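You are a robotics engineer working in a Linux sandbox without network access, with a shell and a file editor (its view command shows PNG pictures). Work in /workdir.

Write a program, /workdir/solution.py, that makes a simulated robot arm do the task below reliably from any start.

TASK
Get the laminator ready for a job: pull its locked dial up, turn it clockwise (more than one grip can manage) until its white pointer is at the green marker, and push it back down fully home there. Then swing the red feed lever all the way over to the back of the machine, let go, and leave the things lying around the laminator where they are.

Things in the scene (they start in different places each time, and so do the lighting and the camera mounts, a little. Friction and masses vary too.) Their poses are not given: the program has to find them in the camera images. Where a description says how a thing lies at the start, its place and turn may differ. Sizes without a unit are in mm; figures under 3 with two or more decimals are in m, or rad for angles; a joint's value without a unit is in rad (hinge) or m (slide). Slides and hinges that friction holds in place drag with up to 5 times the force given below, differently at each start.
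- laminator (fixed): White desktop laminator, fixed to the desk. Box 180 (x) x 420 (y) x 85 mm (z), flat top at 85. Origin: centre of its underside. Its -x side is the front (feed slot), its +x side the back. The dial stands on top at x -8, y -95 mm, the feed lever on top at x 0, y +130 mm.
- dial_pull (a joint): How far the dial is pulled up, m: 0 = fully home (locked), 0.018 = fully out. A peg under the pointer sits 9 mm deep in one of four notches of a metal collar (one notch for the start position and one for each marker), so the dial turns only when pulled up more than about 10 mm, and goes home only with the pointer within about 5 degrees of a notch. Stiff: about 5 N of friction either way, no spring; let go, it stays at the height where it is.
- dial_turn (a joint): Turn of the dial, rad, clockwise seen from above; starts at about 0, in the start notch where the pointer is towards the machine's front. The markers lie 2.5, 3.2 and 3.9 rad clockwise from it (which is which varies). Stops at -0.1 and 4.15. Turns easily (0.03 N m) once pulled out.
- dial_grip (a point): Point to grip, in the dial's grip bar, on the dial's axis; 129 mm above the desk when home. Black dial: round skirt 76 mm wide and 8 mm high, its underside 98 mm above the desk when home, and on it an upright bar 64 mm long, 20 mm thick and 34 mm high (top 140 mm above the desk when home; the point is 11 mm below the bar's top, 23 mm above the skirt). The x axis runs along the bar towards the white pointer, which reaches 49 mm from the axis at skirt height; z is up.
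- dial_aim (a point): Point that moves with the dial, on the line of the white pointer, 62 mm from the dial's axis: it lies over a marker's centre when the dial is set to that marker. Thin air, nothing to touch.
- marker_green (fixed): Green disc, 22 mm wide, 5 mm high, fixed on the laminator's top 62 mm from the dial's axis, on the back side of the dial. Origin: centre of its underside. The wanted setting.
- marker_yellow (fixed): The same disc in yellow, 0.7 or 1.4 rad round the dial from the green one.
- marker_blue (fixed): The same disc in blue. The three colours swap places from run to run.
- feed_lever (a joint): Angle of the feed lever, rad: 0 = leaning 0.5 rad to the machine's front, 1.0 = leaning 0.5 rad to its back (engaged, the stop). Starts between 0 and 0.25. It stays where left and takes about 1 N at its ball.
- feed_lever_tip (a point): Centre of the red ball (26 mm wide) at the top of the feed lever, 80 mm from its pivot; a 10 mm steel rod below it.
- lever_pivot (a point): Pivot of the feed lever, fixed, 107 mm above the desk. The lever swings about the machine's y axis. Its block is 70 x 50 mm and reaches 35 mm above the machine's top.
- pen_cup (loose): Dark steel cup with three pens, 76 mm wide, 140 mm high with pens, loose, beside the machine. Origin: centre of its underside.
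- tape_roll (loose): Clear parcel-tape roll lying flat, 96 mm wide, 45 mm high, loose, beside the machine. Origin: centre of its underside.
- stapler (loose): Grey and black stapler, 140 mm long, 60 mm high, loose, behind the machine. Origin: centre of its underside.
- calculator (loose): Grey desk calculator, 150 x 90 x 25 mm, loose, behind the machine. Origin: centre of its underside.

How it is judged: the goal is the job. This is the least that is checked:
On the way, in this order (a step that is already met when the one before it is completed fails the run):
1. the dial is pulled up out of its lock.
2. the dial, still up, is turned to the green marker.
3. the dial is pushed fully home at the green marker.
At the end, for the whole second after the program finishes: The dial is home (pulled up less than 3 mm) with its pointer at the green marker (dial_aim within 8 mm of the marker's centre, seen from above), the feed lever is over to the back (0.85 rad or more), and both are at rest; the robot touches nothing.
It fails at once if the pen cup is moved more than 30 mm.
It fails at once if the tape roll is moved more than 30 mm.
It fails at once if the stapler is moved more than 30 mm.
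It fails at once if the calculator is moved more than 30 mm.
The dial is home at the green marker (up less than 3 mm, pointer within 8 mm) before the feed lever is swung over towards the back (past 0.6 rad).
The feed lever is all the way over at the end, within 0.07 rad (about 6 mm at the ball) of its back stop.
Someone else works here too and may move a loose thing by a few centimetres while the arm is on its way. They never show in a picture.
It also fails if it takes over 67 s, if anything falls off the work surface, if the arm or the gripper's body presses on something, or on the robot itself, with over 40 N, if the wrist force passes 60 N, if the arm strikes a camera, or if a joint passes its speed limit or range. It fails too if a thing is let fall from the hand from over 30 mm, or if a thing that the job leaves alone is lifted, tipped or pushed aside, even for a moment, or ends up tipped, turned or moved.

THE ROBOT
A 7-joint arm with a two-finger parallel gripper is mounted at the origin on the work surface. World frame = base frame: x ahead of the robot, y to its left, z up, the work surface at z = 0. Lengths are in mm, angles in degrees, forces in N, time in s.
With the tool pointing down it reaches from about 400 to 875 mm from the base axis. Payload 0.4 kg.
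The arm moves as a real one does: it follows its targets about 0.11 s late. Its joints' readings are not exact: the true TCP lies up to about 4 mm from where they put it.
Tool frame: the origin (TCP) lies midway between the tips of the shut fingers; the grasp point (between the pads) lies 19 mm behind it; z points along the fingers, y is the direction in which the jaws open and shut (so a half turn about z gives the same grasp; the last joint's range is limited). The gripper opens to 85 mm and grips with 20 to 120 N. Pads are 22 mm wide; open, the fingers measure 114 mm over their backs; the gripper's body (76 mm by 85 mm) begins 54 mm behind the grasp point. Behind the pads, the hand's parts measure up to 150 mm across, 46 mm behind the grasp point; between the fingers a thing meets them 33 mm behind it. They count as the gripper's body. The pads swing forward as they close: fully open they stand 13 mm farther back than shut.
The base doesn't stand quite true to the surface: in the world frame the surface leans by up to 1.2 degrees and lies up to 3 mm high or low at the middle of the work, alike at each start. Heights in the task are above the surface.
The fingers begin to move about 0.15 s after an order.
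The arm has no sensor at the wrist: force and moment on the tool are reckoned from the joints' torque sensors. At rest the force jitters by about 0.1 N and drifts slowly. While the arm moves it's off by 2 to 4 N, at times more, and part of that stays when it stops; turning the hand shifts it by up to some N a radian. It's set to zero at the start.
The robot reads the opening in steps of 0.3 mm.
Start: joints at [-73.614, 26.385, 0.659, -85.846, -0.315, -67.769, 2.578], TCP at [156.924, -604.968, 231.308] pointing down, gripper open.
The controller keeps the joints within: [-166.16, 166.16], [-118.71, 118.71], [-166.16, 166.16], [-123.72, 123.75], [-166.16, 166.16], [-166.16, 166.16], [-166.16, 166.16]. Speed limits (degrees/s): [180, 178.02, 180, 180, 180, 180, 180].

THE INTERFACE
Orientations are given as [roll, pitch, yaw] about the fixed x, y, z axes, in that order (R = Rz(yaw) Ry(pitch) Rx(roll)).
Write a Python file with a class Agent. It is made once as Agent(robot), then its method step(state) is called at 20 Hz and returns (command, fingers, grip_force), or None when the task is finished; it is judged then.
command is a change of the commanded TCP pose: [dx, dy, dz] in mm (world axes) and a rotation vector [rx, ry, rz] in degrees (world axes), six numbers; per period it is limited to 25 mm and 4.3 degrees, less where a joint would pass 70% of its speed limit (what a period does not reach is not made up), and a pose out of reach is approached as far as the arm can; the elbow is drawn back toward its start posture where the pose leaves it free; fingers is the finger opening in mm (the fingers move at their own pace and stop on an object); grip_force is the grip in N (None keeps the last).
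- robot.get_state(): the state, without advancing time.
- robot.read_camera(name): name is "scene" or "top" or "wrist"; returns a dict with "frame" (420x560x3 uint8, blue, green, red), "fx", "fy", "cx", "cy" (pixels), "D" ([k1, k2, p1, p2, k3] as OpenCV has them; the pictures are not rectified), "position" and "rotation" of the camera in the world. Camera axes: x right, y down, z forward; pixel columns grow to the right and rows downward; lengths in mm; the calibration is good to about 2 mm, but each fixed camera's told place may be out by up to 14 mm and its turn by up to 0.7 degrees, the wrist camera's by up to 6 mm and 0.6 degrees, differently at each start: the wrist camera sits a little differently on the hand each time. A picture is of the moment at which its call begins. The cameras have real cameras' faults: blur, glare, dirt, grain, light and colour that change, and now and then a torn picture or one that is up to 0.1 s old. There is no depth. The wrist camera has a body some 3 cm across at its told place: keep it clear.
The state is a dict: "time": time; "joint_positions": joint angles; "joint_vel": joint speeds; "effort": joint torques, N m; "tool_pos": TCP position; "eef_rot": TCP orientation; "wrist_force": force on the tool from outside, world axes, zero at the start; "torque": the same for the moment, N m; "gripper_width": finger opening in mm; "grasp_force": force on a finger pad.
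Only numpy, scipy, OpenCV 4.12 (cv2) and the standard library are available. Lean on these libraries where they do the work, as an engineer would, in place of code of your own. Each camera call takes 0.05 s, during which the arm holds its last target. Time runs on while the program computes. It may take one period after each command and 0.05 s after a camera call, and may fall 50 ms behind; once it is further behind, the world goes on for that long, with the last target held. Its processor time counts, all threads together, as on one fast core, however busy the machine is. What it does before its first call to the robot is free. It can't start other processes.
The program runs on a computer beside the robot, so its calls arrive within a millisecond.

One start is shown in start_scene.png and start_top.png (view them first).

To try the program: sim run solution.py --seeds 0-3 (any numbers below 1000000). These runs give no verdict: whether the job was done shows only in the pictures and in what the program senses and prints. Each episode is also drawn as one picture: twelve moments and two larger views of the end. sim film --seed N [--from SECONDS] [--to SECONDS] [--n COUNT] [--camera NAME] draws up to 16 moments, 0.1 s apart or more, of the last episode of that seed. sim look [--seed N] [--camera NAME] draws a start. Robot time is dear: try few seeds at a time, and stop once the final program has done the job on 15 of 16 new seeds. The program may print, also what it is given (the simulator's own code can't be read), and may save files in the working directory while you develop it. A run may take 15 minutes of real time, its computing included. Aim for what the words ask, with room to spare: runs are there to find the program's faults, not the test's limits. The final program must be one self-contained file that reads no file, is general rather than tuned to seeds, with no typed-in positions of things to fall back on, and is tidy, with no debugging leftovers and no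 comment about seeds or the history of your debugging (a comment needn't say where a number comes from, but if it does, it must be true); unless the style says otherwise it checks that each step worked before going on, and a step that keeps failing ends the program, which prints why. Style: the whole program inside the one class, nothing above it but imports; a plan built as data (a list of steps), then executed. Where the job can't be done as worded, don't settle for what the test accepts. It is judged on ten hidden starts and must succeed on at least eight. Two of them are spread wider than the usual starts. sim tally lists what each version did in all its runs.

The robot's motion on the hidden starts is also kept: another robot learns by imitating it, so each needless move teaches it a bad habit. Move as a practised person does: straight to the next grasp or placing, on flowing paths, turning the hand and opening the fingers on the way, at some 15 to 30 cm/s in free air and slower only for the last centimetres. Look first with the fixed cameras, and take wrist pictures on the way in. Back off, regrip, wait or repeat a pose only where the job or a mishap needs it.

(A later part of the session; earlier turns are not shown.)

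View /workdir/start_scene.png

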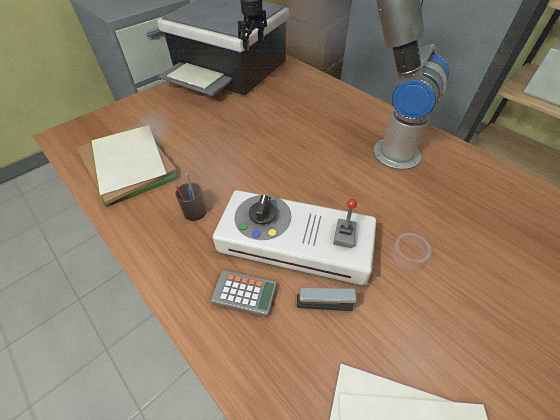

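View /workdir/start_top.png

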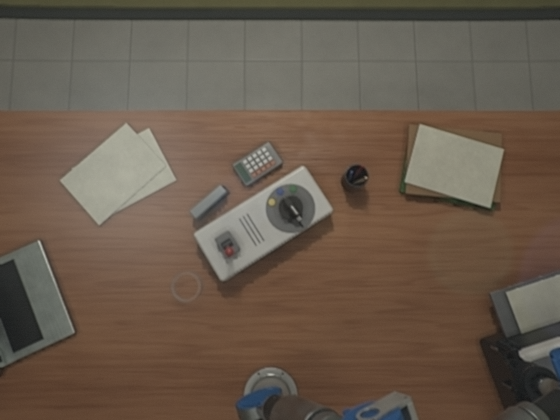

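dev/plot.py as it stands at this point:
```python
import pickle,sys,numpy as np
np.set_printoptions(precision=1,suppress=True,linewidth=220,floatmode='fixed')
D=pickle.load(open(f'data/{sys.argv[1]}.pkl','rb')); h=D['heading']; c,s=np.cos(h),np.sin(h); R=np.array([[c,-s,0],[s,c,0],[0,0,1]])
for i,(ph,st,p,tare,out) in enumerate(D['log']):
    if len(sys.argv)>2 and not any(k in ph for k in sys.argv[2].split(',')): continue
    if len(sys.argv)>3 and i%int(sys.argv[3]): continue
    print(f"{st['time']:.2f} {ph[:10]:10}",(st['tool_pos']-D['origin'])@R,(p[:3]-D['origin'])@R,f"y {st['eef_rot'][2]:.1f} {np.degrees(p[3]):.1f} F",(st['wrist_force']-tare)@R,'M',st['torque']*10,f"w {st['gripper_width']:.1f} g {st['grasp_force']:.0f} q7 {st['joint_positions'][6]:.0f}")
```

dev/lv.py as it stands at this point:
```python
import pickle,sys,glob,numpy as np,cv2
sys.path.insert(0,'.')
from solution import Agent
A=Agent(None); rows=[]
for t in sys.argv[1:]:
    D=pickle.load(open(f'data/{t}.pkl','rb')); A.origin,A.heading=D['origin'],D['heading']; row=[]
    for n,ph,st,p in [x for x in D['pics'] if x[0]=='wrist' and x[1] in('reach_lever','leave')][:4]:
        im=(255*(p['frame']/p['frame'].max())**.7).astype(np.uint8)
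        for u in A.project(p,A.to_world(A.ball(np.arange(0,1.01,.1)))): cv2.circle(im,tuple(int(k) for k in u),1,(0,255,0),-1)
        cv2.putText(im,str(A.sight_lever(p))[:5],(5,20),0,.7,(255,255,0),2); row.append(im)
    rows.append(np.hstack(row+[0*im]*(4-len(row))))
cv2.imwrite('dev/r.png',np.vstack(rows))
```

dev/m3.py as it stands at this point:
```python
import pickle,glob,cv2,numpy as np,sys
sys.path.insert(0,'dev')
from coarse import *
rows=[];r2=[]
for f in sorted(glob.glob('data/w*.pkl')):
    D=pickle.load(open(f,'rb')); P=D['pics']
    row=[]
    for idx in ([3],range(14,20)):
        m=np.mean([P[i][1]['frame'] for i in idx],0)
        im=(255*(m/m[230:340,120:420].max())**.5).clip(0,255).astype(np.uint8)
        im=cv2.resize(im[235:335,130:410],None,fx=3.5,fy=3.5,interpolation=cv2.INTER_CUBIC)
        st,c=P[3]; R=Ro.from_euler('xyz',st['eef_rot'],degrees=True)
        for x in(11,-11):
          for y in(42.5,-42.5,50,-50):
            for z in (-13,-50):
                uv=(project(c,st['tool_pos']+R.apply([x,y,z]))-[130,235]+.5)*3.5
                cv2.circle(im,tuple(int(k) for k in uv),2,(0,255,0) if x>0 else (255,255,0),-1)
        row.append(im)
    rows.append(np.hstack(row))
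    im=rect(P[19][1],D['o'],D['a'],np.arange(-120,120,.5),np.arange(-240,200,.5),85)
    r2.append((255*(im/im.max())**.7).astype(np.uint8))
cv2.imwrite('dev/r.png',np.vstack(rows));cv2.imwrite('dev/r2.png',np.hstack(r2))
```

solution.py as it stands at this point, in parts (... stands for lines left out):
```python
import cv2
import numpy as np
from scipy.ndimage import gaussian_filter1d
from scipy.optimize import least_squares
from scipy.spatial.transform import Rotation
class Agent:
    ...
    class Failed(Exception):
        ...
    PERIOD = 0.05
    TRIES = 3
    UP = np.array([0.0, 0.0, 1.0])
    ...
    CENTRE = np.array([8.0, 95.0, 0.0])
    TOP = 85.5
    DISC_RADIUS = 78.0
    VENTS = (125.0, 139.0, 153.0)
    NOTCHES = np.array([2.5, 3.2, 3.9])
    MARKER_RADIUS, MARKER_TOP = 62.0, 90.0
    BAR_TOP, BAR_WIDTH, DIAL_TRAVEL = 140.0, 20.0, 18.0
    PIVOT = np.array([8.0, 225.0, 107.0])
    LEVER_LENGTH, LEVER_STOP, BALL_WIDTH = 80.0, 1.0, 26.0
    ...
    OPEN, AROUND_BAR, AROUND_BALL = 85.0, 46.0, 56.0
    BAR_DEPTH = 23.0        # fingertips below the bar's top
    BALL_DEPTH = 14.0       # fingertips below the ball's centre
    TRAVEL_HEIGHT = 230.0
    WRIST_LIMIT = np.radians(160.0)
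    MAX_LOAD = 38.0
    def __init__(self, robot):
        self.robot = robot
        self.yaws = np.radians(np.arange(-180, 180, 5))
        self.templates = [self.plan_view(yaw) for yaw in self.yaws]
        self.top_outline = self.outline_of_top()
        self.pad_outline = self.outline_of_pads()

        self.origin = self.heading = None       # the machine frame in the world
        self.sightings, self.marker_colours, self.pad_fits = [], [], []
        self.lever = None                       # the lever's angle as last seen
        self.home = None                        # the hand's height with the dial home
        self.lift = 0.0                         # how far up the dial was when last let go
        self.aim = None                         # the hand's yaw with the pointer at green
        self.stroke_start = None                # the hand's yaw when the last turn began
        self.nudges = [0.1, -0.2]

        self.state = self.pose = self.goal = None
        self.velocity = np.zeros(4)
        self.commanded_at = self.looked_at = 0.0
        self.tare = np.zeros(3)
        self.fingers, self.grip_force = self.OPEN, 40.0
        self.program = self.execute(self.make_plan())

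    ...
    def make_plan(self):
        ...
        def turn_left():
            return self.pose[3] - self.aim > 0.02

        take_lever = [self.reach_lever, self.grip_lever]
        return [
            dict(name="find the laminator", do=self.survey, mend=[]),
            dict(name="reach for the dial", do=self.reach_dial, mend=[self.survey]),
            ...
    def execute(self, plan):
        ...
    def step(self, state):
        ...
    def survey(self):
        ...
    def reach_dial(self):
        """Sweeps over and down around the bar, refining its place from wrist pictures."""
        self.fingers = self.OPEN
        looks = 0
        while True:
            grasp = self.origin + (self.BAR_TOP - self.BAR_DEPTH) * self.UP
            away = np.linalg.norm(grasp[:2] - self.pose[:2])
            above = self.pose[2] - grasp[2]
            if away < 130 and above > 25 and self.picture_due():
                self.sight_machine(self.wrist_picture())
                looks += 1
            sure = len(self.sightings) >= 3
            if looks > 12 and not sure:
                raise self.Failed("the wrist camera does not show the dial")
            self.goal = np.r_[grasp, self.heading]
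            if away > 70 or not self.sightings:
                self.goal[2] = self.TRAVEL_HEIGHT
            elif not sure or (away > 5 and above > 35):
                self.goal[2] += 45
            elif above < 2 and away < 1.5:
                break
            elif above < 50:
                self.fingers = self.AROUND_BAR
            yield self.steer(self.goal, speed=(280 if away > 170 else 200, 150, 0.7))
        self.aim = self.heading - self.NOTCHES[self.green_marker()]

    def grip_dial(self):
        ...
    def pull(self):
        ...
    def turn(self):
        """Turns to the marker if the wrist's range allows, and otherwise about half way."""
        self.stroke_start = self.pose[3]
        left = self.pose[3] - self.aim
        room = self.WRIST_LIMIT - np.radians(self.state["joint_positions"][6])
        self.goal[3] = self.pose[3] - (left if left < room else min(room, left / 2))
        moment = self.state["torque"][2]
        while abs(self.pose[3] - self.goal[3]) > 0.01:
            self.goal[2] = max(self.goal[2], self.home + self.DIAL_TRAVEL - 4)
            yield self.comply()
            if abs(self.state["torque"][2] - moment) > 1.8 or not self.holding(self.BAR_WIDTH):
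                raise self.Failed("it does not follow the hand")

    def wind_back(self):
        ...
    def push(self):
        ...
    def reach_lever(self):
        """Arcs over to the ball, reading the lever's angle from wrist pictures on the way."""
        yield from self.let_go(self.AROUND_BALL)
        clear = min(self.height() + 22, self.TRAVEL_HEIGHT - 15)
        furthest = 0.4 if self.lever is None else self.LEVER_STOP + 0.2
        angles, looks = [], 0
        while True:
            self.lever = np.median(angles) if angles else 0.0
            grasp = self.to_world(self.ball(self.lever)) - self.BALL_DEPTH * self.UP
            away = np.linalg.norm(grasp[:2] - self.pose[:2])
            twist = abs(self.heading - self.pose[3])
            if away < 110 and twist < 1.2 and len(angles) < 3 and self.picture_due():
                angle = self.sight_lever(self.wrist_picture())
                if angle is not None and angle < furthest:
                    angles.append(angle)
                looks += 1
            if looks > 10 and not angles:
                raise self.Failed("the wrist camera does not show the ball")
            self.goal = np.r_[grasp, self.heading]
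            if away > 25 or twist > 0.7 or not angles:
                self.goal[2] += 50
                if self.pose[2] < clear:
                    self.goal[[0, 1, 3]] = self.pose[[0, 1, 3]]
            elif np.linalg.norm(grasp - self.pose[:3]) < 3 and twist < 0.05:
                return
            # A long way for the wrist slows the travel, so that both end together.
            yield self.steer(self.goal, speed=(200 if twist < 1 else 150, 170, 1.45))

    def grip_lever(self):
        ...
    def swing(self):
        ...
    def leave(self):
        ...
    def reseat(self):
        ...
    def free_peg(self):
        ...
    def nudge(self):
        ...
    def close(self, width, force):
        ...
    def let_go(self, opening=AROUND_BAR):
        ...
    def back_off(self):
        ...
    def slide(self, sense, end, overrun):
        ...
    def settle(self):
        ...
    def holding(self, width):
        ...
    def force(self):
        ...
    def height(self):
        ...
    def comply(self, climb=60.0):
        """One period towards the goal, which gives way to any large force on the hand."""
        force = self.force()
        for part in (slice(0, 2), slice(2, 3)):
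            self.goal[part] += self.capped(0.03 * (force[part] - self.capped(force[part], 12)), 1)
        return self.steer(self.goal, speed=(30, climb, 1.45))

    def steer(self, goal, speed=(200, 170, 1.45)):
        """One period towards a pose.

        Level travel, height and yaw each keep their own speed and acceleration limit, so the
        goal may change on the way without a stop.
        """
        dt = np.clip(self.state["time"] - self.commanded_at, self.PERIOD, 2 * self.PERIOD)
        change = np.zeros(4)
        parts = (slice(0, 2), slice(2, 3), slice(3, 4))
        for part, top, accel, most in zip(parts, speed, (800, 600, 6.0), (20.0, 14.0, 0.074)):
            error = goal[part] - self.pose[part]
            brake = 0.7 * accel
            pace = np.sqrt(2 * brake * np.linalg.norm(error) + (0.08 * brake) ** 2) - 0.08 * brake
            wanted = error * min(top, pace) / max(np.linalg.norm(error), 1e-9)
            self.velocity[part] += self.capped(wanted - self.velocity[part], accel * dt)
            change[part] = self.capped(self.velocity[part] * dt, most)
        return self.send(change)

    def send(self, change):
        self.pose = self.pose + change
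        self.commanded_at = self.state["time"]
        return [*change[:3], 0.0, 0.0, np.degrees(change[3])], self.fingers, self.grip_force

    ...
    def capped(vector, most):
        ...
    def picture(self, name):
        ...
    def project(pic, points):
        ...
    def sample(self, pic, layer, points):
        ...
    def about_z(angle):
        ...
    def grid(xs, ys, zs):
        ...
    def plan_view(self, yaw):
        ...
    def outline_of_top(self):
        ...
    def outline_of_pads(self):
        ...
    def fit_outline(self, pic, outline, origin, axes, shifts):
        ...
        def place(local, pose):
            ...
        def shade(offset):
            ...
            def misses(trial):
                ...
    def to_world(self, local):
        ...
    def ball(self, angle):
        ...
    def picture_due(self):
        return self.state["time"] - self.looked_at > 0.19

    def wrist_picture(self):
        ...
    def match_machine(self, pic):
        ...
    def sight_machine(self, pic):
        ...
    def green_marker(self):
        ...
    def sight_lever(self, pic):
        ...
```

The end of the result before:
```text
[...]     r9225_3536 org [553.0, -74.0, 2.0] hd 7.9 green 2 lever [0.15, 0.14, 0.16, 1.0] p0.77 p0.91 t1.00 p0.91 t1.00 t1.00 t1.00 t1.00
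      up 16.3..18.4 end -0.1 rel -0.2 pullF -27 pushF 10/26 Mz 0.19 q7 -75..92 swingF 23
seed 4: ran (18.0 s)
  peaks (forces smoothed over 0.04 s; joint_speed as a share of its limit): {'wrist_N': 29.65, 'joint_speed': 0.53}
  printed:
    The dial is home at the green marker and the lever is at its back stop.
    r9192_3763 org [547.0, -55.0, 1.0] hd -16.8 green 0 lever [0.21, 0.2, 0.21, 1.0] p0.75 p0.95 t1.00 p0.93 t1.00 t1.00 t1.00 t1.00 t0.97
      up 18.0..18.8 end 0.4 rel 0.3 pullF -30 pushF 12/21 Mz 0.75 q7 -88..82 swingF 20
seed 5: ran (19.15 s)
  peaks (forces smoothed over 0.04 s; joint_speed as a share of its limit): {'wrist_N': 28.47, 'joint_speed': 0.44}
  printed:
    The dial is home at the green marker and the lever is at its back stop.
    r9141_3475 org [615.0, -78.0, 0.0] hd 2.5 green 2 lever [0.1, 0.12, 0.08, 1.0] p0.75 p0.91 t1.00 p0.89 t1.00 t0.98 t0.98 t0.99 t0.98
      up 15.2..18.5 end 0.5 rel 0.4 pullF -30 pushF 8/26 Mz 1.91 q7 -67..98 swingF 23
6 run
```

```bash
cd /workdir; cat > dev/prof.py <<'E'
import pickle,sys,numpy as np,cv2
rows=[]
for t in sys.argv[1:]:
    D=pickle.load(open(f'data/{t}.pkl','rb')); L=D['log']; T=np.array([l[1]['time'] for l in L]); P=np.array([l[1]['tool_pos'] for l in L]); Y=np.unwrap(np.radians([l[1]['eef_rot'][2] for l in L]))
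    im=np.full((330,2000,3),255,np.uint8)
    def pl(t,v,c): cv2.polylines(im,[np.c_[t*100,320-np.asarray(v)].astype(np.int32)],False,c,1,cv2.LINE_AA)
    for y in(0,100,200,300): pl(np.array([0,20]),[y,y],(220,220,220))
    pl(T[1:],np.linalg.norm(np.diff(P,axis=0),axis=1)/np.diff(T),(0,0,0)); pl(T[1:],abs(np.degrees(np.diff(Y)))/np.diff(T),(255,0,0)); pl(T,[l[1]['gripper_width'] for l in L],(0,160,0)); pl(T,P[:,2],(200,0,200)); pl(T,[200+50*l[1]['torque'][2] for l in L],(0,0,255))
    ph=None
    for l in L:
        if l[0]!=ph: ph=l[0]; x=int(l[1]['time']*100); cv2.line(im,(x,0),(x,330),(200,200,200)); cv2.putText(im,ph[:8],(x,12),0,.35,(0,0,0))
    rows.append(im)
cv2.imwrite('dev/r.png',np.vstack(rows))
E
cat > dev/end.py <<'E'
import pickle,sys,numpy as np,cv2
sys.path.insert(0,'.')
from solution import Agent
A=Agent(None); ims=[]
for t in sys.argv[1:]:
    D=pickle.load(open(t if t.endswith('pkl') else f'data/{t}.pkl','rb')); A.origin,A.heading=D['origin'],D['heading']
    p=D['pics'][-2][3]; xs=np.arange(-90,91,.8); ys=np.arange(-90,275,.8)
    im=A.sample(p,'frame',A.to_world(A.grid(xs,ys,105).reshape(len(ys),len(xs),3)))
    ims.append((255*(im/im.max())**.7).astype(np.uint8))
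ims+=[0*ims[0]]*(-len(ims)%8)
cv2.imwrite('dev/r2.png',np.vstack([np.hstack(ims[i:i+8]) for i in range(0,len(ims),8)]))
E
python3 dev/prof.py r9040_3546 r9100_3357 r9141_3475 r9192_3763; python3 dev/end.py r9040_3546 r9100_3357 r9206_3673 r9225_3536 r9192_3763 r9141_3475;python3 dev/plot.py r9141_3475 turn,grip_dial 2
```

View /workdir/dev/r.png

View /workdir/dev/r2.png

```text
3.75 grip_dial  [  0.1  -1.4 121.8] [  0.0   0.0 117.6] y 2.4 2.5 F [0.0 0.0 0.0] M [-15.0   6.8   9.4] w 46.0 g 0 q7 -1
3.85 grip_dial  [  0.2  -1.0 119.3] [  0.0   0.0 117.1] y 2.5 2.5 F [ 0.1 -0.6  1.1] M [-15.5   7.6  10.0] w 46.0 g 0 q7 -1
3.95 grip_dial  [ -0.3  -0.6 118.1] [  0.0   0.0 117.0] y 2.5 2.5 F [-0.3 -0.0  1.1] M [-14.1   8.3   9.8] w 40.1 g 0 q7 -1
4.05 grip_dial  [ -1.1  -0.4 117.4] [  0.0   0.0 117.0] y 2.5 2.5 F [ 1.1 -0.1  2.1] M [-12.6   5.4   7.7] w 25.3 g 0 q7 -1
4.95 turn       [ -1.2  -0.5 133.3] [  0.0   0.0 134.2] y 2.4 1.6 F [  1.9  -1.6 -11.8] M [-16.6   2.8   8.1] w 18.7 g 76 q7 -3
5.05 turn       [ -1.1  -0.5 134.7] [  0.0   0.0 133.5] y 2.2 -2.7 F [  2.0  -0.0 -11.3] M [-10.6   2.8   4.8] w 18.7 g 76 q7 -3
5.15 turn       [ -1.2  -0.5 135.6] [  0.0   0.0 133.4] y -0.6 -10.3 F [  2.8  -0.9 -10.7] M [-12.9   1.6   5.0] w 18.7 g 76 q7 -1
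5.25 turn       [ -1.3  -0.3 136.0] [  0.0   0.0 132.8] y -6.4 -18.6 F [  8.3  -2.7 -27.1] M [-17.7 -10.5   3.5] w 18.7 g 76 q7 4
5.35 turn       [ -1.3  -0.1 136.0] [  0.0   0.0 131.9] y -14.1 -26.9 F [  7.3  -2.6 -25.6] M [-19.7  -8.2   3.9] w 18.7 g 76 q7 11
5.45 turn       [ -1.2   0.1 135.9] [  0.0   0.0 131.4] y -22.3 -35.2 F [  5.2  -1.9 -21.6] M [-21.5  -5.4   1.2] w 18.7 g 77 q7 18
5.55 turn       [ -1.1   0.3 135.9] [  0.0   0.0 131.4] y -30.6 -43.5 F [  4.2  -0.2 -17.5] M [-14.2  -2.1  -0.3] w 18.7 g 77 q7 26
5.65 turn       [ -1.0   0.5 135.9] [  0.0   0.0 131.4] y -38.9 -51.8 F [  2.4  -0.5 -17.4] M [-15.8   2.9   1.9] w 18.7 g 77 q7 33
5.75 turn       [ -0.8   0.7 135.9] [  0.0   0.0 131.4] y -47.2 -60.1 F [  4.1   0.8 -16.7] M [-10.7  -0.9  -0.7] w 18.7 g 77 q7 41
5.85 turn       [ -0.7   0.9 135.9] [  0.0   0.0 131.4] y -55.4 -68.4 F [  4.9   0.1 -15.6] M [-9.8 -3.5 -2.3] w 18.7 g 77 q7 48
5.95 turn       [ -0.5   1.1 135.9] [  0.0   0.0 131.4] y -63.7 -76.7 F [  5.5   2.2 -16.3] M [-3.9 -5.2 -1.4] w 18.7 g 77 q7 56
6.05 turn       [ -0.2   1.2 135.9] [  0.0   0.0 131.4] y -72.0 -85.1 F [  8.2   0.8 -18.0] M [ -9.6 -10.9  -6.2] w 18.7 g 77 q7 63
6.15 turn       [ -0.0   1.3 135.9] [  0.0   0.0 131.4] y -80.3 -93.3 F [  5.9   0.9 -16.9] M [-8.3 -5.2 -2.2] w 18.7 g 77 q7 71
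6.25 turn       [  0.2   1.4 135.9] [  0.0   0.0 131.4] y -88.6 -99.8 F [  7.2   1.7 -19.0] M [-7.2 -5.7 -1.5] w 18.7 g 77 q7 78
6.35 turn       [  0.5   1.4 135.9] [  0.0   0.0 131.4] y -95.9 -104.4 F [  8.2   1.1 -17.1] M [ -6.7 -11.0  -2.8] w 18.7 g 77 q7 85
6.45 turn       [  0.7   1.4 135.9] [  0.0   0.0 131.4] y -101.5 -107.3 F [  8.6   2.7 -17.5] M [ -1.9 -11.4   0.8] w 18.7 g 77 q7 90
6.55 turn       [  0.8   1.3 135.9] [  0.0   0.0 131.4] y -105.4 -108.7 F [  8.7   0.7 -17.2] M [ -7.7 -12.4  -2.6] w 18.7 g 77 q7 94
9.25 grip_dial  [  3.9  -0.0 140.0] [  0.0   0.0 135.9] y 66.2 70.0 F [0.0 0.0 0.0] M [-18.5  -0.5  11.7] w 51.2 g 0 q7 -62
9.35 grip_dial  [  3.9  -0.0 140.0] [  0.0   0.0 135.9] y 68.8 70.6 F [ 0.3 -0.3  0.2] M [-20.9  -0.7  13.3] w 46.0 g 0 q7 -64
9.45 grip_dial  [  3.0  -0.7 139.7] [  0.0   0.0 135.9] y 70.1 70.7 F [-0.1 -0.2 -1.4] M [-19.1  -2.7  12.4] w 40.1 g 0 q7 -66
9.55 grip_dial  [  1.4  -1.2 139.1] [  0.0   0.0 135.9] y 70.5 70.7 F [-0.3 -0.9 -1.5] M [-20.9  -2.2  13.4] w 25.3 g 0 q7 -67
9.65 turn       [  0.5  -1.0 139.0] [  0.0   0.0 135.9] y 70.7 68.2 F [0.4 0.3 6.0] M [-17.4  -1.6  12.1] w 18.3 g 79 q7 -67
9.75 turn       [  0.5  -1.0 139.1] [  0.0   0.0 135.9] y 69.5 62.2 F [ 2.7 -1.2 -1.4] M [-20.1  -7.3  12.9] w 18.3 g 79 q7 -66
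9.85 turn       [  0.3  -1.0 139.2] [  0.0   0.0 135.9] y 65.3 53.9 F [  5.4  -2.1 -12.8] M [-22.0 -11.0  12.3] w 18.3 g 77 q7 -63
9.95 turn       [  0.2  -0.9 139.2] [  0.0   0.0 135.8] y 58.2 45.5 F [  6.8  -2.0 -15.0] M [-21.6 -19.0  12.5] w 18.3 g 77 q7 -57
10.05 turn       [  0.1  -0.9 139.2] [  0.0   0.0 135.7] y 50.2 37.2 F [  5.7  -1.5 -12.7] M [-20.1 -13.4  10.9] w 18.3 g 78 q7 -50
10.15 turn       [  0.1  -0.9 139.2] [  0.0   0.0 135.6] y 41.9 28.9 F [  5.6  -2.3 -13.1] M [-23.4 -15.4  11.8] w 18.3 g 78 q7 -42
10.25 turn       [  0.0  -0.9 139.2] [  0.0   0.0 135.6] y 33.6 20.6 F [  2.8  -1.5 -12.3] M [-21.2  -7.0  11.1] w 18.3 g 78 q7 -35
10.35 turn       [  0.0  -0.9 139.2] [  0.0   0.0 135.6] y 25.3 12.3 F [ 2.0 -0.3 -9.9] M [-17.7  -3.2   9.2] w 18.3 g 78 q7 -28
10.45 turn       [ -0.0  -0.8 139.1] [  0.0   0.0 135.6] y 17.0 4.0 F [  0.8   1.9 -10.0] M [-11.7  -0.3   6.4] w 18.3 g 78 q7 -20
10.55 turn       [ -0.1  -0.8 139.1] [  0.0   0.0 135.6] y 8.7 -4.3 F [  1.8  -0.5 -10.0] M [-19.6  -3.9   7.7] w 18.3 g 78 q7 -13
10.65 turn       [ -0.1  -0.7 139.1] [  0.0   0.0 135.6] y 0.4 -12.6 F [ 1.2  0.6 -9.2] M [-15.6  -0.4   6.7] w 18.3 g 78 q7 -6
10.75 turn       [ -0.2  -0.7 139.1] [  0.0   0.0 135.6] y -7.9 -20.9 F [ 0.6  1.0 -8.6] M [-13.9   2.3   6.8] w 18.3 g 78 q7 2
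10.85 turn       [ -0.2  -0.6 139.1] [  0.0   0.0 135.6] y -16.2 -28.5 F [ 0.7  1.6 -7.5] M [-9.8  2.3  5.1] w 18.3 g 78 q7 9
10.95 turn       [ -0.2  -0.6 139.1] [  0.0   0.0 135.6] y -24.2 -34.1 F [ 2.1  2.3 -8.8] M [-11.3  -3.0   1.1] w 18.3 g 78 q7 17
11.05 turn       [ -0.3  -0.5 139.1] [  0.0   0.0 135.6] y -30.7 -37.8 F [ 2.4  2.3 -7.3] M [-9.3 -3.3  0.0] w 18.3 g 78 q7 23
11.15 turn       [ -0.3  -0.4 139.1] [  0.0   0.0 135.6] y -35.4 -39.9 F [ 1.6  2.7 -8.8] M [-10.9  -0.5   1.2] w 18.3 g 78 q7 27
11.25 turn       [ -0.3  -0.4 139.1] [  0.0   0.0 135.6] y -38.4 -40.7 F [ 2.8  2.0 -7.3] M [-10.2  -4.8  -1.8] w 18.3 g 78 q7 30
```

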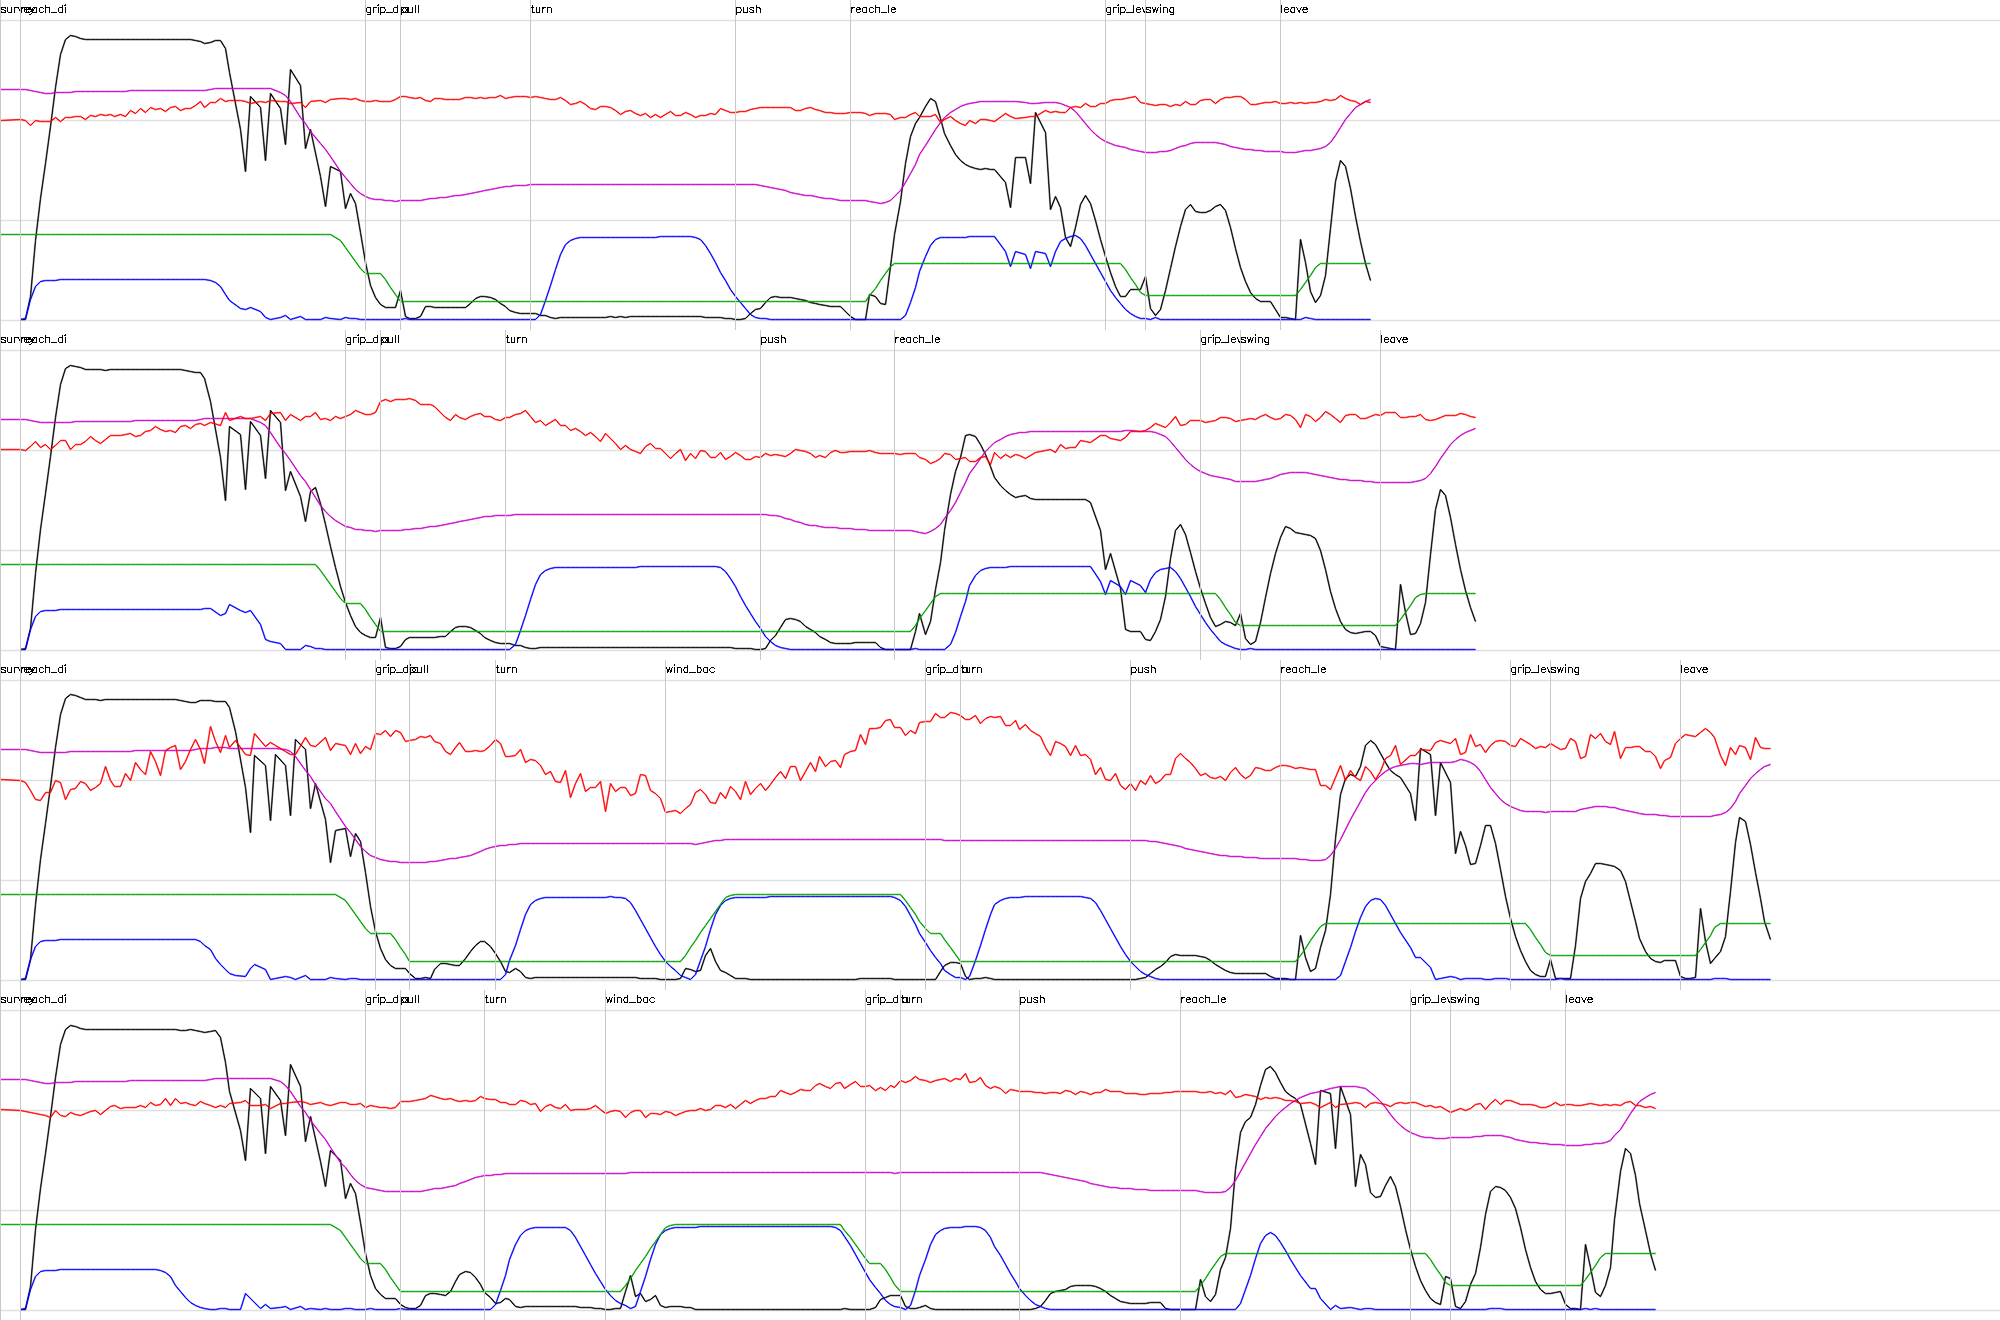

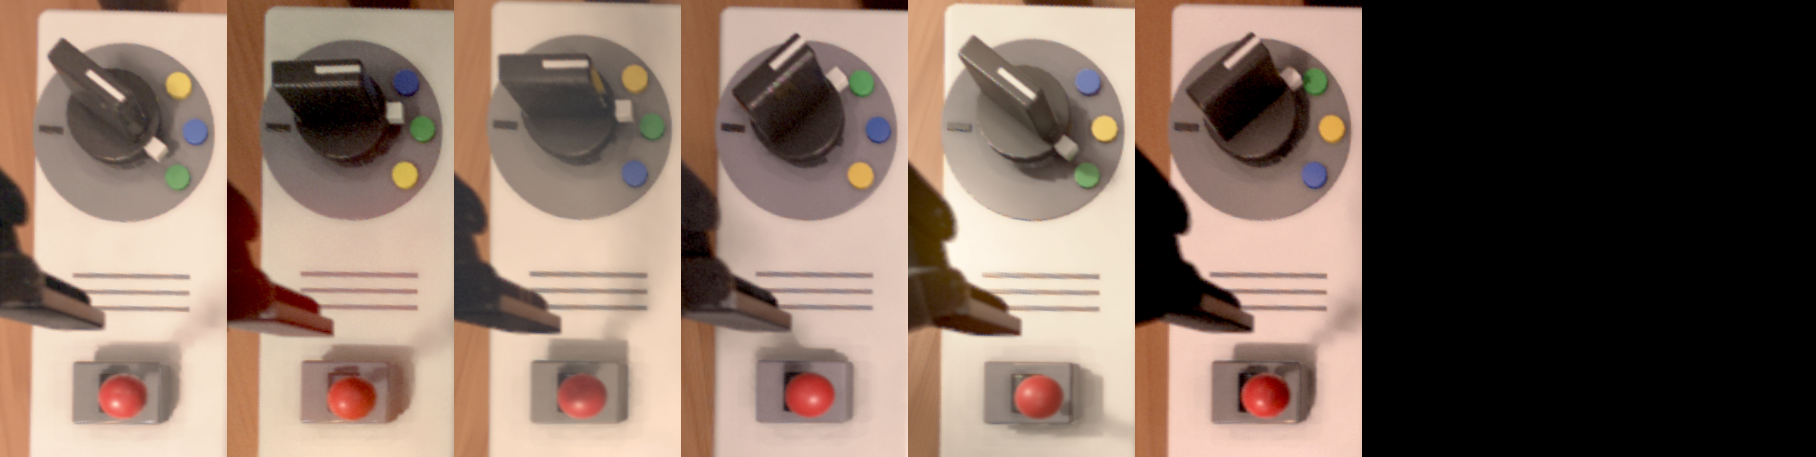

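```bash
cd /workdir; python3 - <<'E'
s=open('solution.py').read()
def rep(a,b):
    global s
    assert s.count(a)==1,(s.count(a),a)
    s=s.replace(a,b)
rep('''        moment = self.state["torque"][2]
''','''        moments = [self.state["torque"][2]]
''')
rep('''            if abs(self.state["torque"][2] - moment) > 1.8 or not self.holding(self.BAR_WIDTH):
''','''            # The moment's reading drifts as the hand turns, so only a quick rise counts.
            moments.append(self.state["torque"][2])
            if moments[-1] - np.median(moments[-12:]) > 1.5 or not self.holding(self.BAR_WIDTH):
''')
rep('''do=self.reach_dial, mend=[self.survey]),''','''do=self.reach_dial, mend=[self.back_off, self.survey]),''')
rep('''            if away < 130 and above > 25 and self.picture_due():
                self.sight_machine(self.wrist_picture())
                looks += 1
            sure''','''            sure''')
rep('''            yield self.steer(self.goal, speed=(280 if away > 170 else 200, 150, 0.7))
''','''            look = away < 150 and above > 30 and self.picture_due()
            yield self.steer(self.goal, (280 if away > 170 else 220, 150, 0.7), look)
            if look:
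                self.sight_machine(self.wrist_picture())
                looks += 1
''')
rep('''            if away < 110 and twist < 1.2 and len(angles) < 3 and self.picture_due():
                angle = self.sight_lever(self.wrist_picture())
                if angle is not None and angle < furthest:
                    angles.append(angle)
                looks += 1
''','')
rep('''            # A long way for the wrist slows the travel, so that both end together.
            yield self.steer(self.goal, speed=(200 if twist < 1 else 150, 170, 1.45))
''','''            look = away < 120 and twist < 1.3 and len(angles) < 3 and self.picture_due()
            # A long way for the wrist slows the travel, so that both end together.
            yield self.steer(self.goal, (200 if twist < 1 else 140, 170, 1.45), look)
            if look:
                angle = self.sight_lever(self.wrist_picture())
                looks += 1
                if angle is not None and angle < furthest:
                    angles.append(angle)
''')
rep('''    def steer(self, goal, speed=(200, 170, 1.45)):''','''    def steer(self, goal, speed=(200, 170, 1.45), before_picture=False):''')
rep('''        goal may change on the way without a stop.
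        """
        dt = np.clip(self.state["time"] - self.commanded_at, self.PERIOD, 2 * self.PERIOD)
''','''        goal may change on the way without a stop. The period that a picture takes is shared
        between the commands before and after it.
        """
        until = self.state["time"] + self.PERIOD * (1.5 if before_picture else 1.0)
        dt = np.clip(until - self.steered_until, self.PERIOD, 1.5 * self.PERIOD)
        self.steered_until = until
''')
rep('''        self.commanded_at = self.state["time"]
        return [*''','''        return [*''')
rep("self.commanded_at = self.looked_at = 0.0","self.steered_until = self.looked_at = 0.0")
rep("self.looked_at > 0.19","self.looked_at > 0.14")
open('solution.py','w').write(s)
E
cat solution.py dev/tail.py > dev/run.py
cat > dev/fault1.py <<'E'

B2=Agent
class Agent(B2):
    "faults: pull cut short, aim 9 deg off, lever misread once"
    def pull(s):
        yield from s.slide(1,s.home+6,-2.5); s.goal[2]=s.height(); s.home-=12; s.aim-=0.15
    def sight_lever(s,p):
        a=super().sight_lever(p)
        return a-0.4 if a is not None and len(s.levers)<=3 else a
E
cat dev/run.py dev/fault1.py > dev/f1.py; sim run dev/f1.py --seeds 3 | grep -v drawn; python3 dev/plot.py r9225_3536 pull,turn,free | head -70;python3 dev/plot.py r9225_3536 push,nudge 2
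```

```text
seed 3: stopped at 19.53 s: joint 7 passed its speed limit (19.53 s)
  peaks (forces smoothed over 0.04 s; joint_speed as a share of its limit): {'wrist_N': 59.57, 'joint_speed': 1.36}
  printed:
    Could not turn the dial: it does not follow the hand.
    Could not push the dial home: it stopped 20.4 mm short.
    Could not push the dial home: it stopped 12.1 mm short.
    Could not push the dial home: it stopped 12.0 mm short.
    Stopping: 3 tries to push the dial home failed.
1 run
3.95 pull       [ -1.6  -1.9 117.8] [  0.0   0.0 118.2] y 7.9 7.9 F [-1.6  2.3 13.1] M [5.4 8.3 0.9] w 18.3 g 71 q7 -7
4.00 pull       [ -1.7  -1.7 117.9] [  0.0   0.0 119.4] y 7.8 7.9 F [-0.8 -1.2  4.0] M [-3.0  4.4  0.8] w 18.3 g 79 q7 -7
4.05 pull       [ -1.8  -1.7 117.9] [  0.0   0.0 120.6] y 7.8 7.9 F [ 1.1 -2.7 -2.2] M [-5.0 -0.1  0.6] w 18.3 g 78 q7 -8
4.10 pull       [ -1.8  -1.6 118.0] [  0.0   0.0 121.8] y 7.8 7.9 F [ 2.5 -4.3 -9.0] M [-8.2 -4.0  0.5] w 18.3 g 77 q7 -8
4.15 pull       [ -1.9  -1.6 118.1] [  0.0   0.0 123.0] y 7.8 7.9 F [  3.4  -5.3 -13.4] M [-9.5 -5.5  0.5] w 18.3 g 77 q7 -8
4.20 pull       [ -1.9  -1.6 118.5] [  0.0   0.0 124.2] y 7.8 7.9 F [  4.4  -5.0 -12.9] M [-9.1 -7.1  0.7] w 18.3 g 77 q7 -8
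4.25 pull       [ -1.9  -1.6 119.1] [  0.0   0.0 125.4] y 7.8 7.9 F [  4.5  -5.4 -12.9] M [-9.5 -7.6  0.5] w 18.3 g 77 q7 -8
4.30 pull       [ -1.9  -1.6 119.7] [  0.0   0.0 126.6] y 7.8 7.9 F [  4.3  -5.7 -13.0] M [-9.8 -7.7  0.4] w 18.3 g 77 q7 -8
4.35 pull       [ -1.9  -1.6 120.4] [  0.0   0.0 127.8] y 7.8 7.9 F [  3.5  -6.3 -13.3] M [-10.4  -7.7   0.1] w 18.3 g 77 q7 -8
4.40 pull       [ -1.9  -1.6 121.0] [  0.0   0.0 129.0] y 7.8 7.9 F [  3.2  -6.8 -12.8] M [-10.9  -8.0  -0.1] w 18.3 g 77 q7 -8
4.45 pull       [ -1.9  -1.6 121.6] [  0.0   0.0 130.2] y 7.8 7.9 F [  3.4  -6.6 -12.3] M [-10.8  -8.7  -0.0] w 18.3 g 77 q7 -9
4.50 pull       [ -1.9  -1.6 122.2] [  0.0   0.0 131.4] y 7.8 7.9 F [  3.5  -7.1 -12.1] M [-11.2  -9.4  -0.2] w 18.3 g 77 q7 -9
4.55 pull       [ -1.9  -1.6 122.8] [  0.0   0.0 132.6] y 7.8 7.9 F [  4.0  -7.3 -12.4] M [-11.5 -10.0  -0.2] w 18.3 g 77 q7 -9
4.60 pull       [ -1.9  -1.6 123.5] [  0.0   0.0 133.8] y 7.8 7.9 F [  4.7  -7.4 -12.1] M [-11.5 -10.8  -0.2] w 18.3 g 77 q7 -9
4.65 pull       [ -1.9  -1.6 124.2] [  0.0   0.0 135.0] y 7.8 7.9 F [  4.5  -5.9 -12.9] M [-10.7 -10.6   0.4] w 18.3 g 77 q7 -9
4.70 pull       [ -1.9  -1.6 125.2] [  0.0   0.0 136.2] y 7.8 7.9 F [  4.4  -6.6 -13.1] M [-11.1 -10.6   0.1] w 18.3 g 77 q7 -9
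4.75 pull       [ -1.8  -1.6 126.3] [  0.0   0.0 137.2] y 7.8 7.9 F [  5.0  -6.5 -13.6] M [-10.9 -10.8   0.2] w 18.3 g 77 q7 -9
4.80 pull       [ -1.8  -1.7 127.5] [  0.0   0.0 138.1] y 7.8 7.9 F [  5.0  -5.7 -13.1] M [-10.4 -10.9   0.6] w 18.3 g 77 q7 -9
4.85 pull       [ -1.8  -1.7 128.7] [  0.0   0.0 138.8] y 7.8 7.9 F [  5.0  -5.4 -12.4] M [-10.2 -11.0   0.7] w 18.3 g 77 q7 -9
4.90 pull       [ -1.8  -1.7 129.8] [  0.0   0.0 139.3] y 7.8 7.9 F [  4.6  -5.7 -13.0] M [-10.4 -10.5   0.6] w 18.3 g 77 q7 -9
4.95 pull       [ -1.8  -1.7 130.7] [  0.0   0.0 139.7] y 7.8 7.9 F [  4.4  -6.6 -13.6] M [-10.9 -10.2   0.2] w 18.3 g 77 q7 -10
5.00 pull       [ -1.8  -1.7 131.4] [  0.0   0.0 140.1] y 7.8 7.9 F [  4.3  -6.5 -14.4] M [-10.7  -9.7   0.2] w 18.3 g 77 q7 -10
5.05 pull       [ -1.8  -1.7 132.0] [  0.0   0.0 140.4] y 7.8 7.9 F [  5.5  -6.8 -14.3] M [-10.9 -10.5   0.0] w 18.3 g 77 q7 -10
5.10 pull       [ -1.8  -1.7 132.4] [  0.0   0.0 140.8] y 7.8 7.9 F [  6.1  -7.1 -13.8] M [-11.0 -11.2   0.1] w 18.3 g 77 q7 -10
5.15 pull       [ -1.8  -1.7 132.8] [  0.0   0.0 141.1] y 7.8 7.9 F [  6.1  -7.0 -14.1] M [-11.0 -11.0   0.1] w 18.3 g 77 q7 -10
5.20 pull       [ -1.8  -1.7 133.1] [  0.0   0.0 141.5] y 7.8 7.9 F [  6.1  -6.5 -14.5] M [-10.7 -10.9   0.3] w 18.3 g 77 q7 -10
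5.25 turn       [ -1.8  -1.7 133.4] [  0.0   0.0 140.0] y 7.8 7.0 F [  6.1  -6.0 -14.6] M [-10.3 -10.8   0.6] w 18.3 g 77 q7 -10
5.30 turn       [ -1.8  -1.7 133.8] [  0.0   0.0 137.5] y 7.8 5.3 F [  6.1  -6.0 -14.4] M [-10.3 -10.7   0.7] w 18.3 g 77 q7 -10
5.35 turn       [ -1.8  -1.7 134.0] [  0.0   0.0 135.8] y 7.5 2.7 F [  6.5  -6.5 -14.6] M [-10.6 -11.3   0.6] w 18.3 g 77 q7 -10
5.40 turn       [ -1.8  -1.6 134.2] [  0.0   0.0 134.6] y 6.6 -0.7 F [  6.1  -7.0 -13.7] M [-10.6 -10.8   0.2] w 18.3 g 77 q7 -9
5.45 turn       [ -1.8  -1.6 134.2] [  0.0   0.0 133.8] y 4.9 -4.9 F [  6.4  -7.1 -11.5] M [-10.0 -10.0   0.1] w 18.3 g 77 q7 -8
5.50 turn       [ -1.7  -1.5 134.1] [  0.0   0.0 133.5] y 2.3 -9.0 F [ 3.6 -5.8 -6.3] M [-7.9 -4.9  0.0] w 18.3 g 78 q7 -5
5.55 turn       [ -1.6  -1.4 134.1] [  0.0   0.0 133.3] y -0.9 -13.2 F [ 2.3 -3.7 -0.7] M [-5.5 -1.6  0.5] w 18.3 g 79 q7 -2
5.60 turn       [ -1.6  -1.3 134.1] [  0.0   0.0 133.2] y -4.7 -17.3 F [ 1.2 -3.4  1.2] M [-4.4  1.4  0.3] w 18.3 g 79 q7 1
5.65 turn       [ -1.5  -1.1 134.1] [  0.0   0.0 133.2] y -8.7 -21.5 F [ 0.8 -1.9  3.0] M [-3.1  2.7  0.7] w 18.3 g 80 q7 5
5.70 turn       [ -1.4  -1.0 134.0] [  0.0   0.0 133.2] y -12.7 -25.7 F [ 0.3 -1.4  5.2] M [-2.8  3.2  0.7] w 18.3 g 80 q7 8
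5.75 turn       [ -1.4  -0.8 134.0] [  0.0   0.0 133.2] y -16.9 -29.8 F [-0.5 -2.2  5.5] M [-3.0  4.6  0.2] w 18.3 g 80 q7 12
5.80 turn       [ -1.3  -0.7 134.0] [  0.0   0.0 133.2] y -21.0 -34.0 F [-0.7 -2.2  5.3] M [-2.5  5.7  0.1] w 18.3 g 80 q7 16
5.85 turn       [ -1.2  -0.6 134.0] [  0.0   0.0 133.2] y -25.1 -38.1 F [-2.2 -1.3  5.2] M [-1.5  7.5  0.0] w 18.3 g 80 q7 20
5.90 turn       [ -1.1  -0.4 134.0] [  0.0   0.0 133.2] y -29.3 -42.3 F [-1.3 -0.3  4.5] M [-0.8  6.7  0.4] w 18.3 g 80 q7 23
5.95 turn       [ -1.0  -0.3 134.0] [  0.0   0.0 133.2] y -33.4 -46.4 F [ 0.3 -1.4  4.5] M [-0.9  5.5  0.6] w 18.3 g 80 q7 27
6.00 turn       [ -0.9  -0.1 134.0] [  0.0   0.0 133.2] y -37.6 -50.6 F [-0.6  0.9  5.1] M [0.5 5.8 0.8] w 18.3 g 80 q7 31
6.05 turn       [ -0.8  -0.0 134.0] [  0.0   0.0 133.2] y -41.7 -54.7 F [-0.2  0.9  6.1] M [0.6 5.2 0.7] w 18.3 g 80 q7 35
6.10 turn       [ -0.7   0.1 134.0] [  0.0   0.0 133.2] y -45.9 -58.9 F [0.9 0.0 5.0] M [0.5 4.5 0.8] w 18.3 g 80 q7 38
6.15 turn       [ -0.6   0.2 134.0] [  0.0   0.0 133.2] y -50.0 -63.0 F [0.8 0.1 6.6] M [0.1 3.8 0.7] w 18.3 g 80 q7 42
6.20 turn       [ -0.4   0.3 134.1] [  0.0   0.0 133.2] y -54.1 -67.2 F [ 0.9 -1.4  4.8] M [-0.0  3.8  0.5] w 18.3 g 80 q7 46
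6.25 turn       [ -0.3   0.4 134.1] [  0.0   0.0 133.2] y -58.3 -71.3 F [ 2.1 -0.6  5.7] M [0.2 2.6 0.9] w 18.3 g 80 q7 50
6.30 turn       [ -0.1   0.5 134.1] [  0.0   0.0 133.2] y -62.4 -75.5 F [ 3.0 -1.0  5.3] M [0.2 1.7 1.1] w 18.3 g 80 q7 53
6.35 turn       [  0.0   0.6 134.1] [  0.0   0.0 133.2] y -66.6 -79.7 F [1.4 0.7 3.2] M [1.9 2.6 0.4] w 18.3 g 80 q7 57
6.40 turn       [  0.2   0.6 134.1] [  0.0   0.0 133.2] y -70.7 -83.8 F [1.8 0.1 3.8] M [1.3 2.0 0.3] w 18.3 g 80 q7 61
6.45 turn       [  0.3   0.7 134.1] [  0.0   0.0 133.2] y -74.9 -87.9 F [ 2.7 -0.5  4.3] M [1.1 0.8 0.7] w 18.3 g 80 q7 65
6.50 turn       [  0.5   0.7 134.1] [  0.0   0.0 133.2] y -79.0 -91.4 F [3.4 0.1 3.9] M [ 1.6 -0.0  0.7] w 18.3 g 80 q7 69
6.55 turn       [  0.7   0.7 134.1] [  0.0   0.0 133.2] y -83.1 -94.4 F [3.1 0.0 3.8] M [ 1.4 -0.3  0.5] w 18.3 g 80 q7 72
6.60 turn       [  0.8   0.7 134.1] [  0.0   0.0 133.2] y -87.0 -97.0 F [ 5.2 -0.1  4.3] M [ 1.7 -1.9  1.3] w 18.3 g 80 q7 76
6.65 turn       [  1.0   0.7 134.1] [  0.0   0.0 133.2] y -90.5 -99.0 F [4.4 0.1 4.7] M [ 1.4 -1.6  0.7] w 18.3 g 80 q7 79
6.70 turn       [  1.1   0.7 134.1] [  0.0   0.0 133.2] y -93.5 -100.7 F [ 4.7 -0.8  3.3] M [ 1.4 -2.3  1.1] w 18.3 g 80 q7 82
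6.75 turn       [  1.2   0.7 134.1] [  0.0   0.0 133.2] y -96.1 -101.9 F [ 5.1 -1.0  3.6] M [ 1.2 -2.7  1.0] w 18.3 g 79 q7 84
6.80 turn       [  1.3   0.7 134.1] [  0.0   0.0 133.2] y -98.2 -102.7 F [ 4.0 -1.0  2.2] M [ 1.6 -2.4  0.6] w 18.3 g 79 q7 86
6.85 turn       [  1.4   0.7 134.1] [  0.0   0.0 133.2] y -99.9 -103.3 F [ 3.4 -1.2  2.2] M [ 1.4 -2.2  0.5] w 18.3 g 79 q7 88
6.90 turn       [  1.4   0.7 134.1] [  0.0   0.0 133.2] y -101.2 -103.6 F [ 4.7 -0.7  2.4] M [ 1.7 -3.2  0.7] w 18.3 g 79 q7 89
9.90 turn       [  0.3  -1.9 132.4] [  0.0   0.0 134.1] y 76.1 75.3 F [ 4.2 -4.1 -3.5] M [-6.6 -7.7  1.1] w 18.3 g 73 q7 -75
9.95 turn       [  0.2  -1.9 132.5] [  0.0   0.0 134.1] y 76.1 73.6 F [  9.2  -5.1 -12.9] M [ -7.9 -15.6   1.1] w 18.3 g 79 q7 -75
10.00 turn       [  0.2  -1.9 132.7] [  0.0   0.0 134.0] y 75.8 71.0 F [  9.7  -5.2 -13.4] M [ -8.1 -16.2   1.1] w 18.3 g 79 q7 -75
10.05 turn       [  0.2  -1.9 133.0] [  0.0   0.0 134.0] y 74.9 67.6 F [  8.9  -4.5 -14.6] M [ -8.2 -14.6   1.5] w 18.3 g 79 q7 -74
10.10 turn       [  0.2  -1.9 133.6] [  0.0   0.0 133.9] y 73.2 63.4 F [  9.6  -4.3 -15.1] M [ -7.9 -14.3   1.1] w 18.3 g 79 q7 -72
10.15 turn       [  0.1  -1.8 134.2] [  0.0   0.0 133.8] y 70.7 59.3 F [  8.0  -5.8 -13.7] M [ -7.9 -13.1   1.0] w 18.3 g 79 q7 -70
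10.20 turn       [  0.1  -1.8 134.4] [  0.0  -0.0 133.6] y 67.4 55.1 F [ 11.1  -6.8 -26.7] M [-10.7 -19.2   1.1] w 18.3 g 79 q7 -67
10.25 turn       [  0.0  -1.8 134.4] [  0.1  -0.0 133.2] y 63.6 50.9 F [ 11.6  -7.8 -26.5] M [-10.6 -19.9   0.8] w 18.3 g 79 q7 -64
10.30 turn       [  0.0  -1.7 134.4] [  0.1  -0.0 132.8] y 59.6 46.8 F [ 10.8  -5.8 -23.9] M [ -8.9 -18.8   1.3] w 18.3 g 79 q7 -60
10.35 turn       [  0.0  -1.7 134.4] [  0.1  -0.0 132.5] y 55.6 42.6 F [  9.7  -5.8 -22.0] M [ -8.8 -16.0   0.9] w 18.3 g 79 q7 -57
11.60 push       [  0.5  -1.3 134.3] [  0.1  -0.1 130.6] y -34.0 -35.5 F [ 5.7 -1.2 -9.8] M [-2.8 -7.4  0.1] w 18.3 g 81 q7 24
11.70 push       [  0.5  -1.3 134.3] [  0.1  -0.1 128.2] y -35.0 -35.6 F [  5.6  -1.5 -10.4] M [-2.7 -7.3 -0.1] w 18.3 g 81 q7 25
11.80 push       [  0.6  -1.3 134.2] [  0.1  -0.1 125.8] y -35.4 -35.6 F [ 2.4 -0.1  2.3] M [-0.4 -0.9 -0.1] w 18.3 g 82 q7 26
11.90 push       [  0.7  -1.4 133.5] [  0.1  -0.1 123.4] y -35.6 -35.6 F [-2.2  1.0  8.8] M [-0.3  9.6  0.1] w 18.3 g 83 q7 26
12.00 push       [  0.8  -1.4 131.6] [  0.1  -0.1 121.0] y -35.6 -35.6 F [-4.0  1.8  9.2] M [ 0.2 13.5  0.2] w 18.3 g 83 q7 26
12.10 push       [  0.8  -1.4 129.1] [  0.1  -0.1 118.6] y -35.6 -35.6 F [-4.0  1.3  9.4] M [-0.1 13.1  0.1] w 18.3 g 83 q7 26
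12.20 push       [  0.7  -1.3 126.7] [  0.1  -0.1 116.2] y -35.6 -35.6 F [-3.7  1.9  9.7] M [ 0.3 12.9  0.4] w 18.3 g 83 q7 26
12.30 push       [  0.7  -1.3 124.3] [  0.1  -0.1 114.3] y -35.6 -35.6 F [-3.8  1.2  9.8] M [-0.2 13.0  0.1] w 18.3 g 83 q7 26
12.40 push       [  0.7  -1.3 122.0] [  0.1  -0.1 113.1] y -35.6 -35.6 F [-4.1  0.6 11.1] M [-1.0 12.7 -0.1] w 18.3 g 83 q7 26
12.50 push       [  0.7  -1.3 120.4] [  0.1  -0.1 112.4] y -35.6 -35.6 F [-4.5  1.6  9.8] M [ 0.2 13.3  0.2] w 18.3 g 83 q7 27
12.60 push       [  0.7  -1.3 119.4] [  0.1  -0.1 111.7] y -35.6 -35.6 F [-3.9  2.4 10.0] M [ 0.8 13.1  0.8] w 18.3 g 84 q7 27
12.70 push       [  0.7  -1.3 118.7] [  0.1  -0.1 111.0] y -35.6 -35.6 F [-4.8  1.7  9.8] M [ 0.3 13.8  0.4] w 18.3 g 84 q7 27
12.80 push       [  0.7  -1.3 118.1] [  0.1  -0.1 110.3] y -35.6 -35.6 F [-5.3  2.0 10.6] M [ 0.4 14.1  0.4] w 18.3 g 84 q7 27
12.90 push       [  0.7  -1.3 117.4] [  0.1  -0.1 109.6] y -35.6 -35.6 F [-5.3  2.7 10.2] M [ 0.9 14.4  0.7] w 18.3 g 84 q7 27
13.00 push       [  0.7  -1.3 116.7] [  0.1  -0.1 108.9] y -35.6 -35.6 F [-5.1  2.2  9.7] M [ 0.8 14.4  0.7] w 18.3 g 84 q7 27
13.10 push       [  0.7  -1.3 116.0] [  0.1  -0.1 108.2] y -35.6 -35.6 F [-5.4  3.0 13.4] M [ 1.7 15.5  0.8] w 18.3 g 84 q7 27
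```

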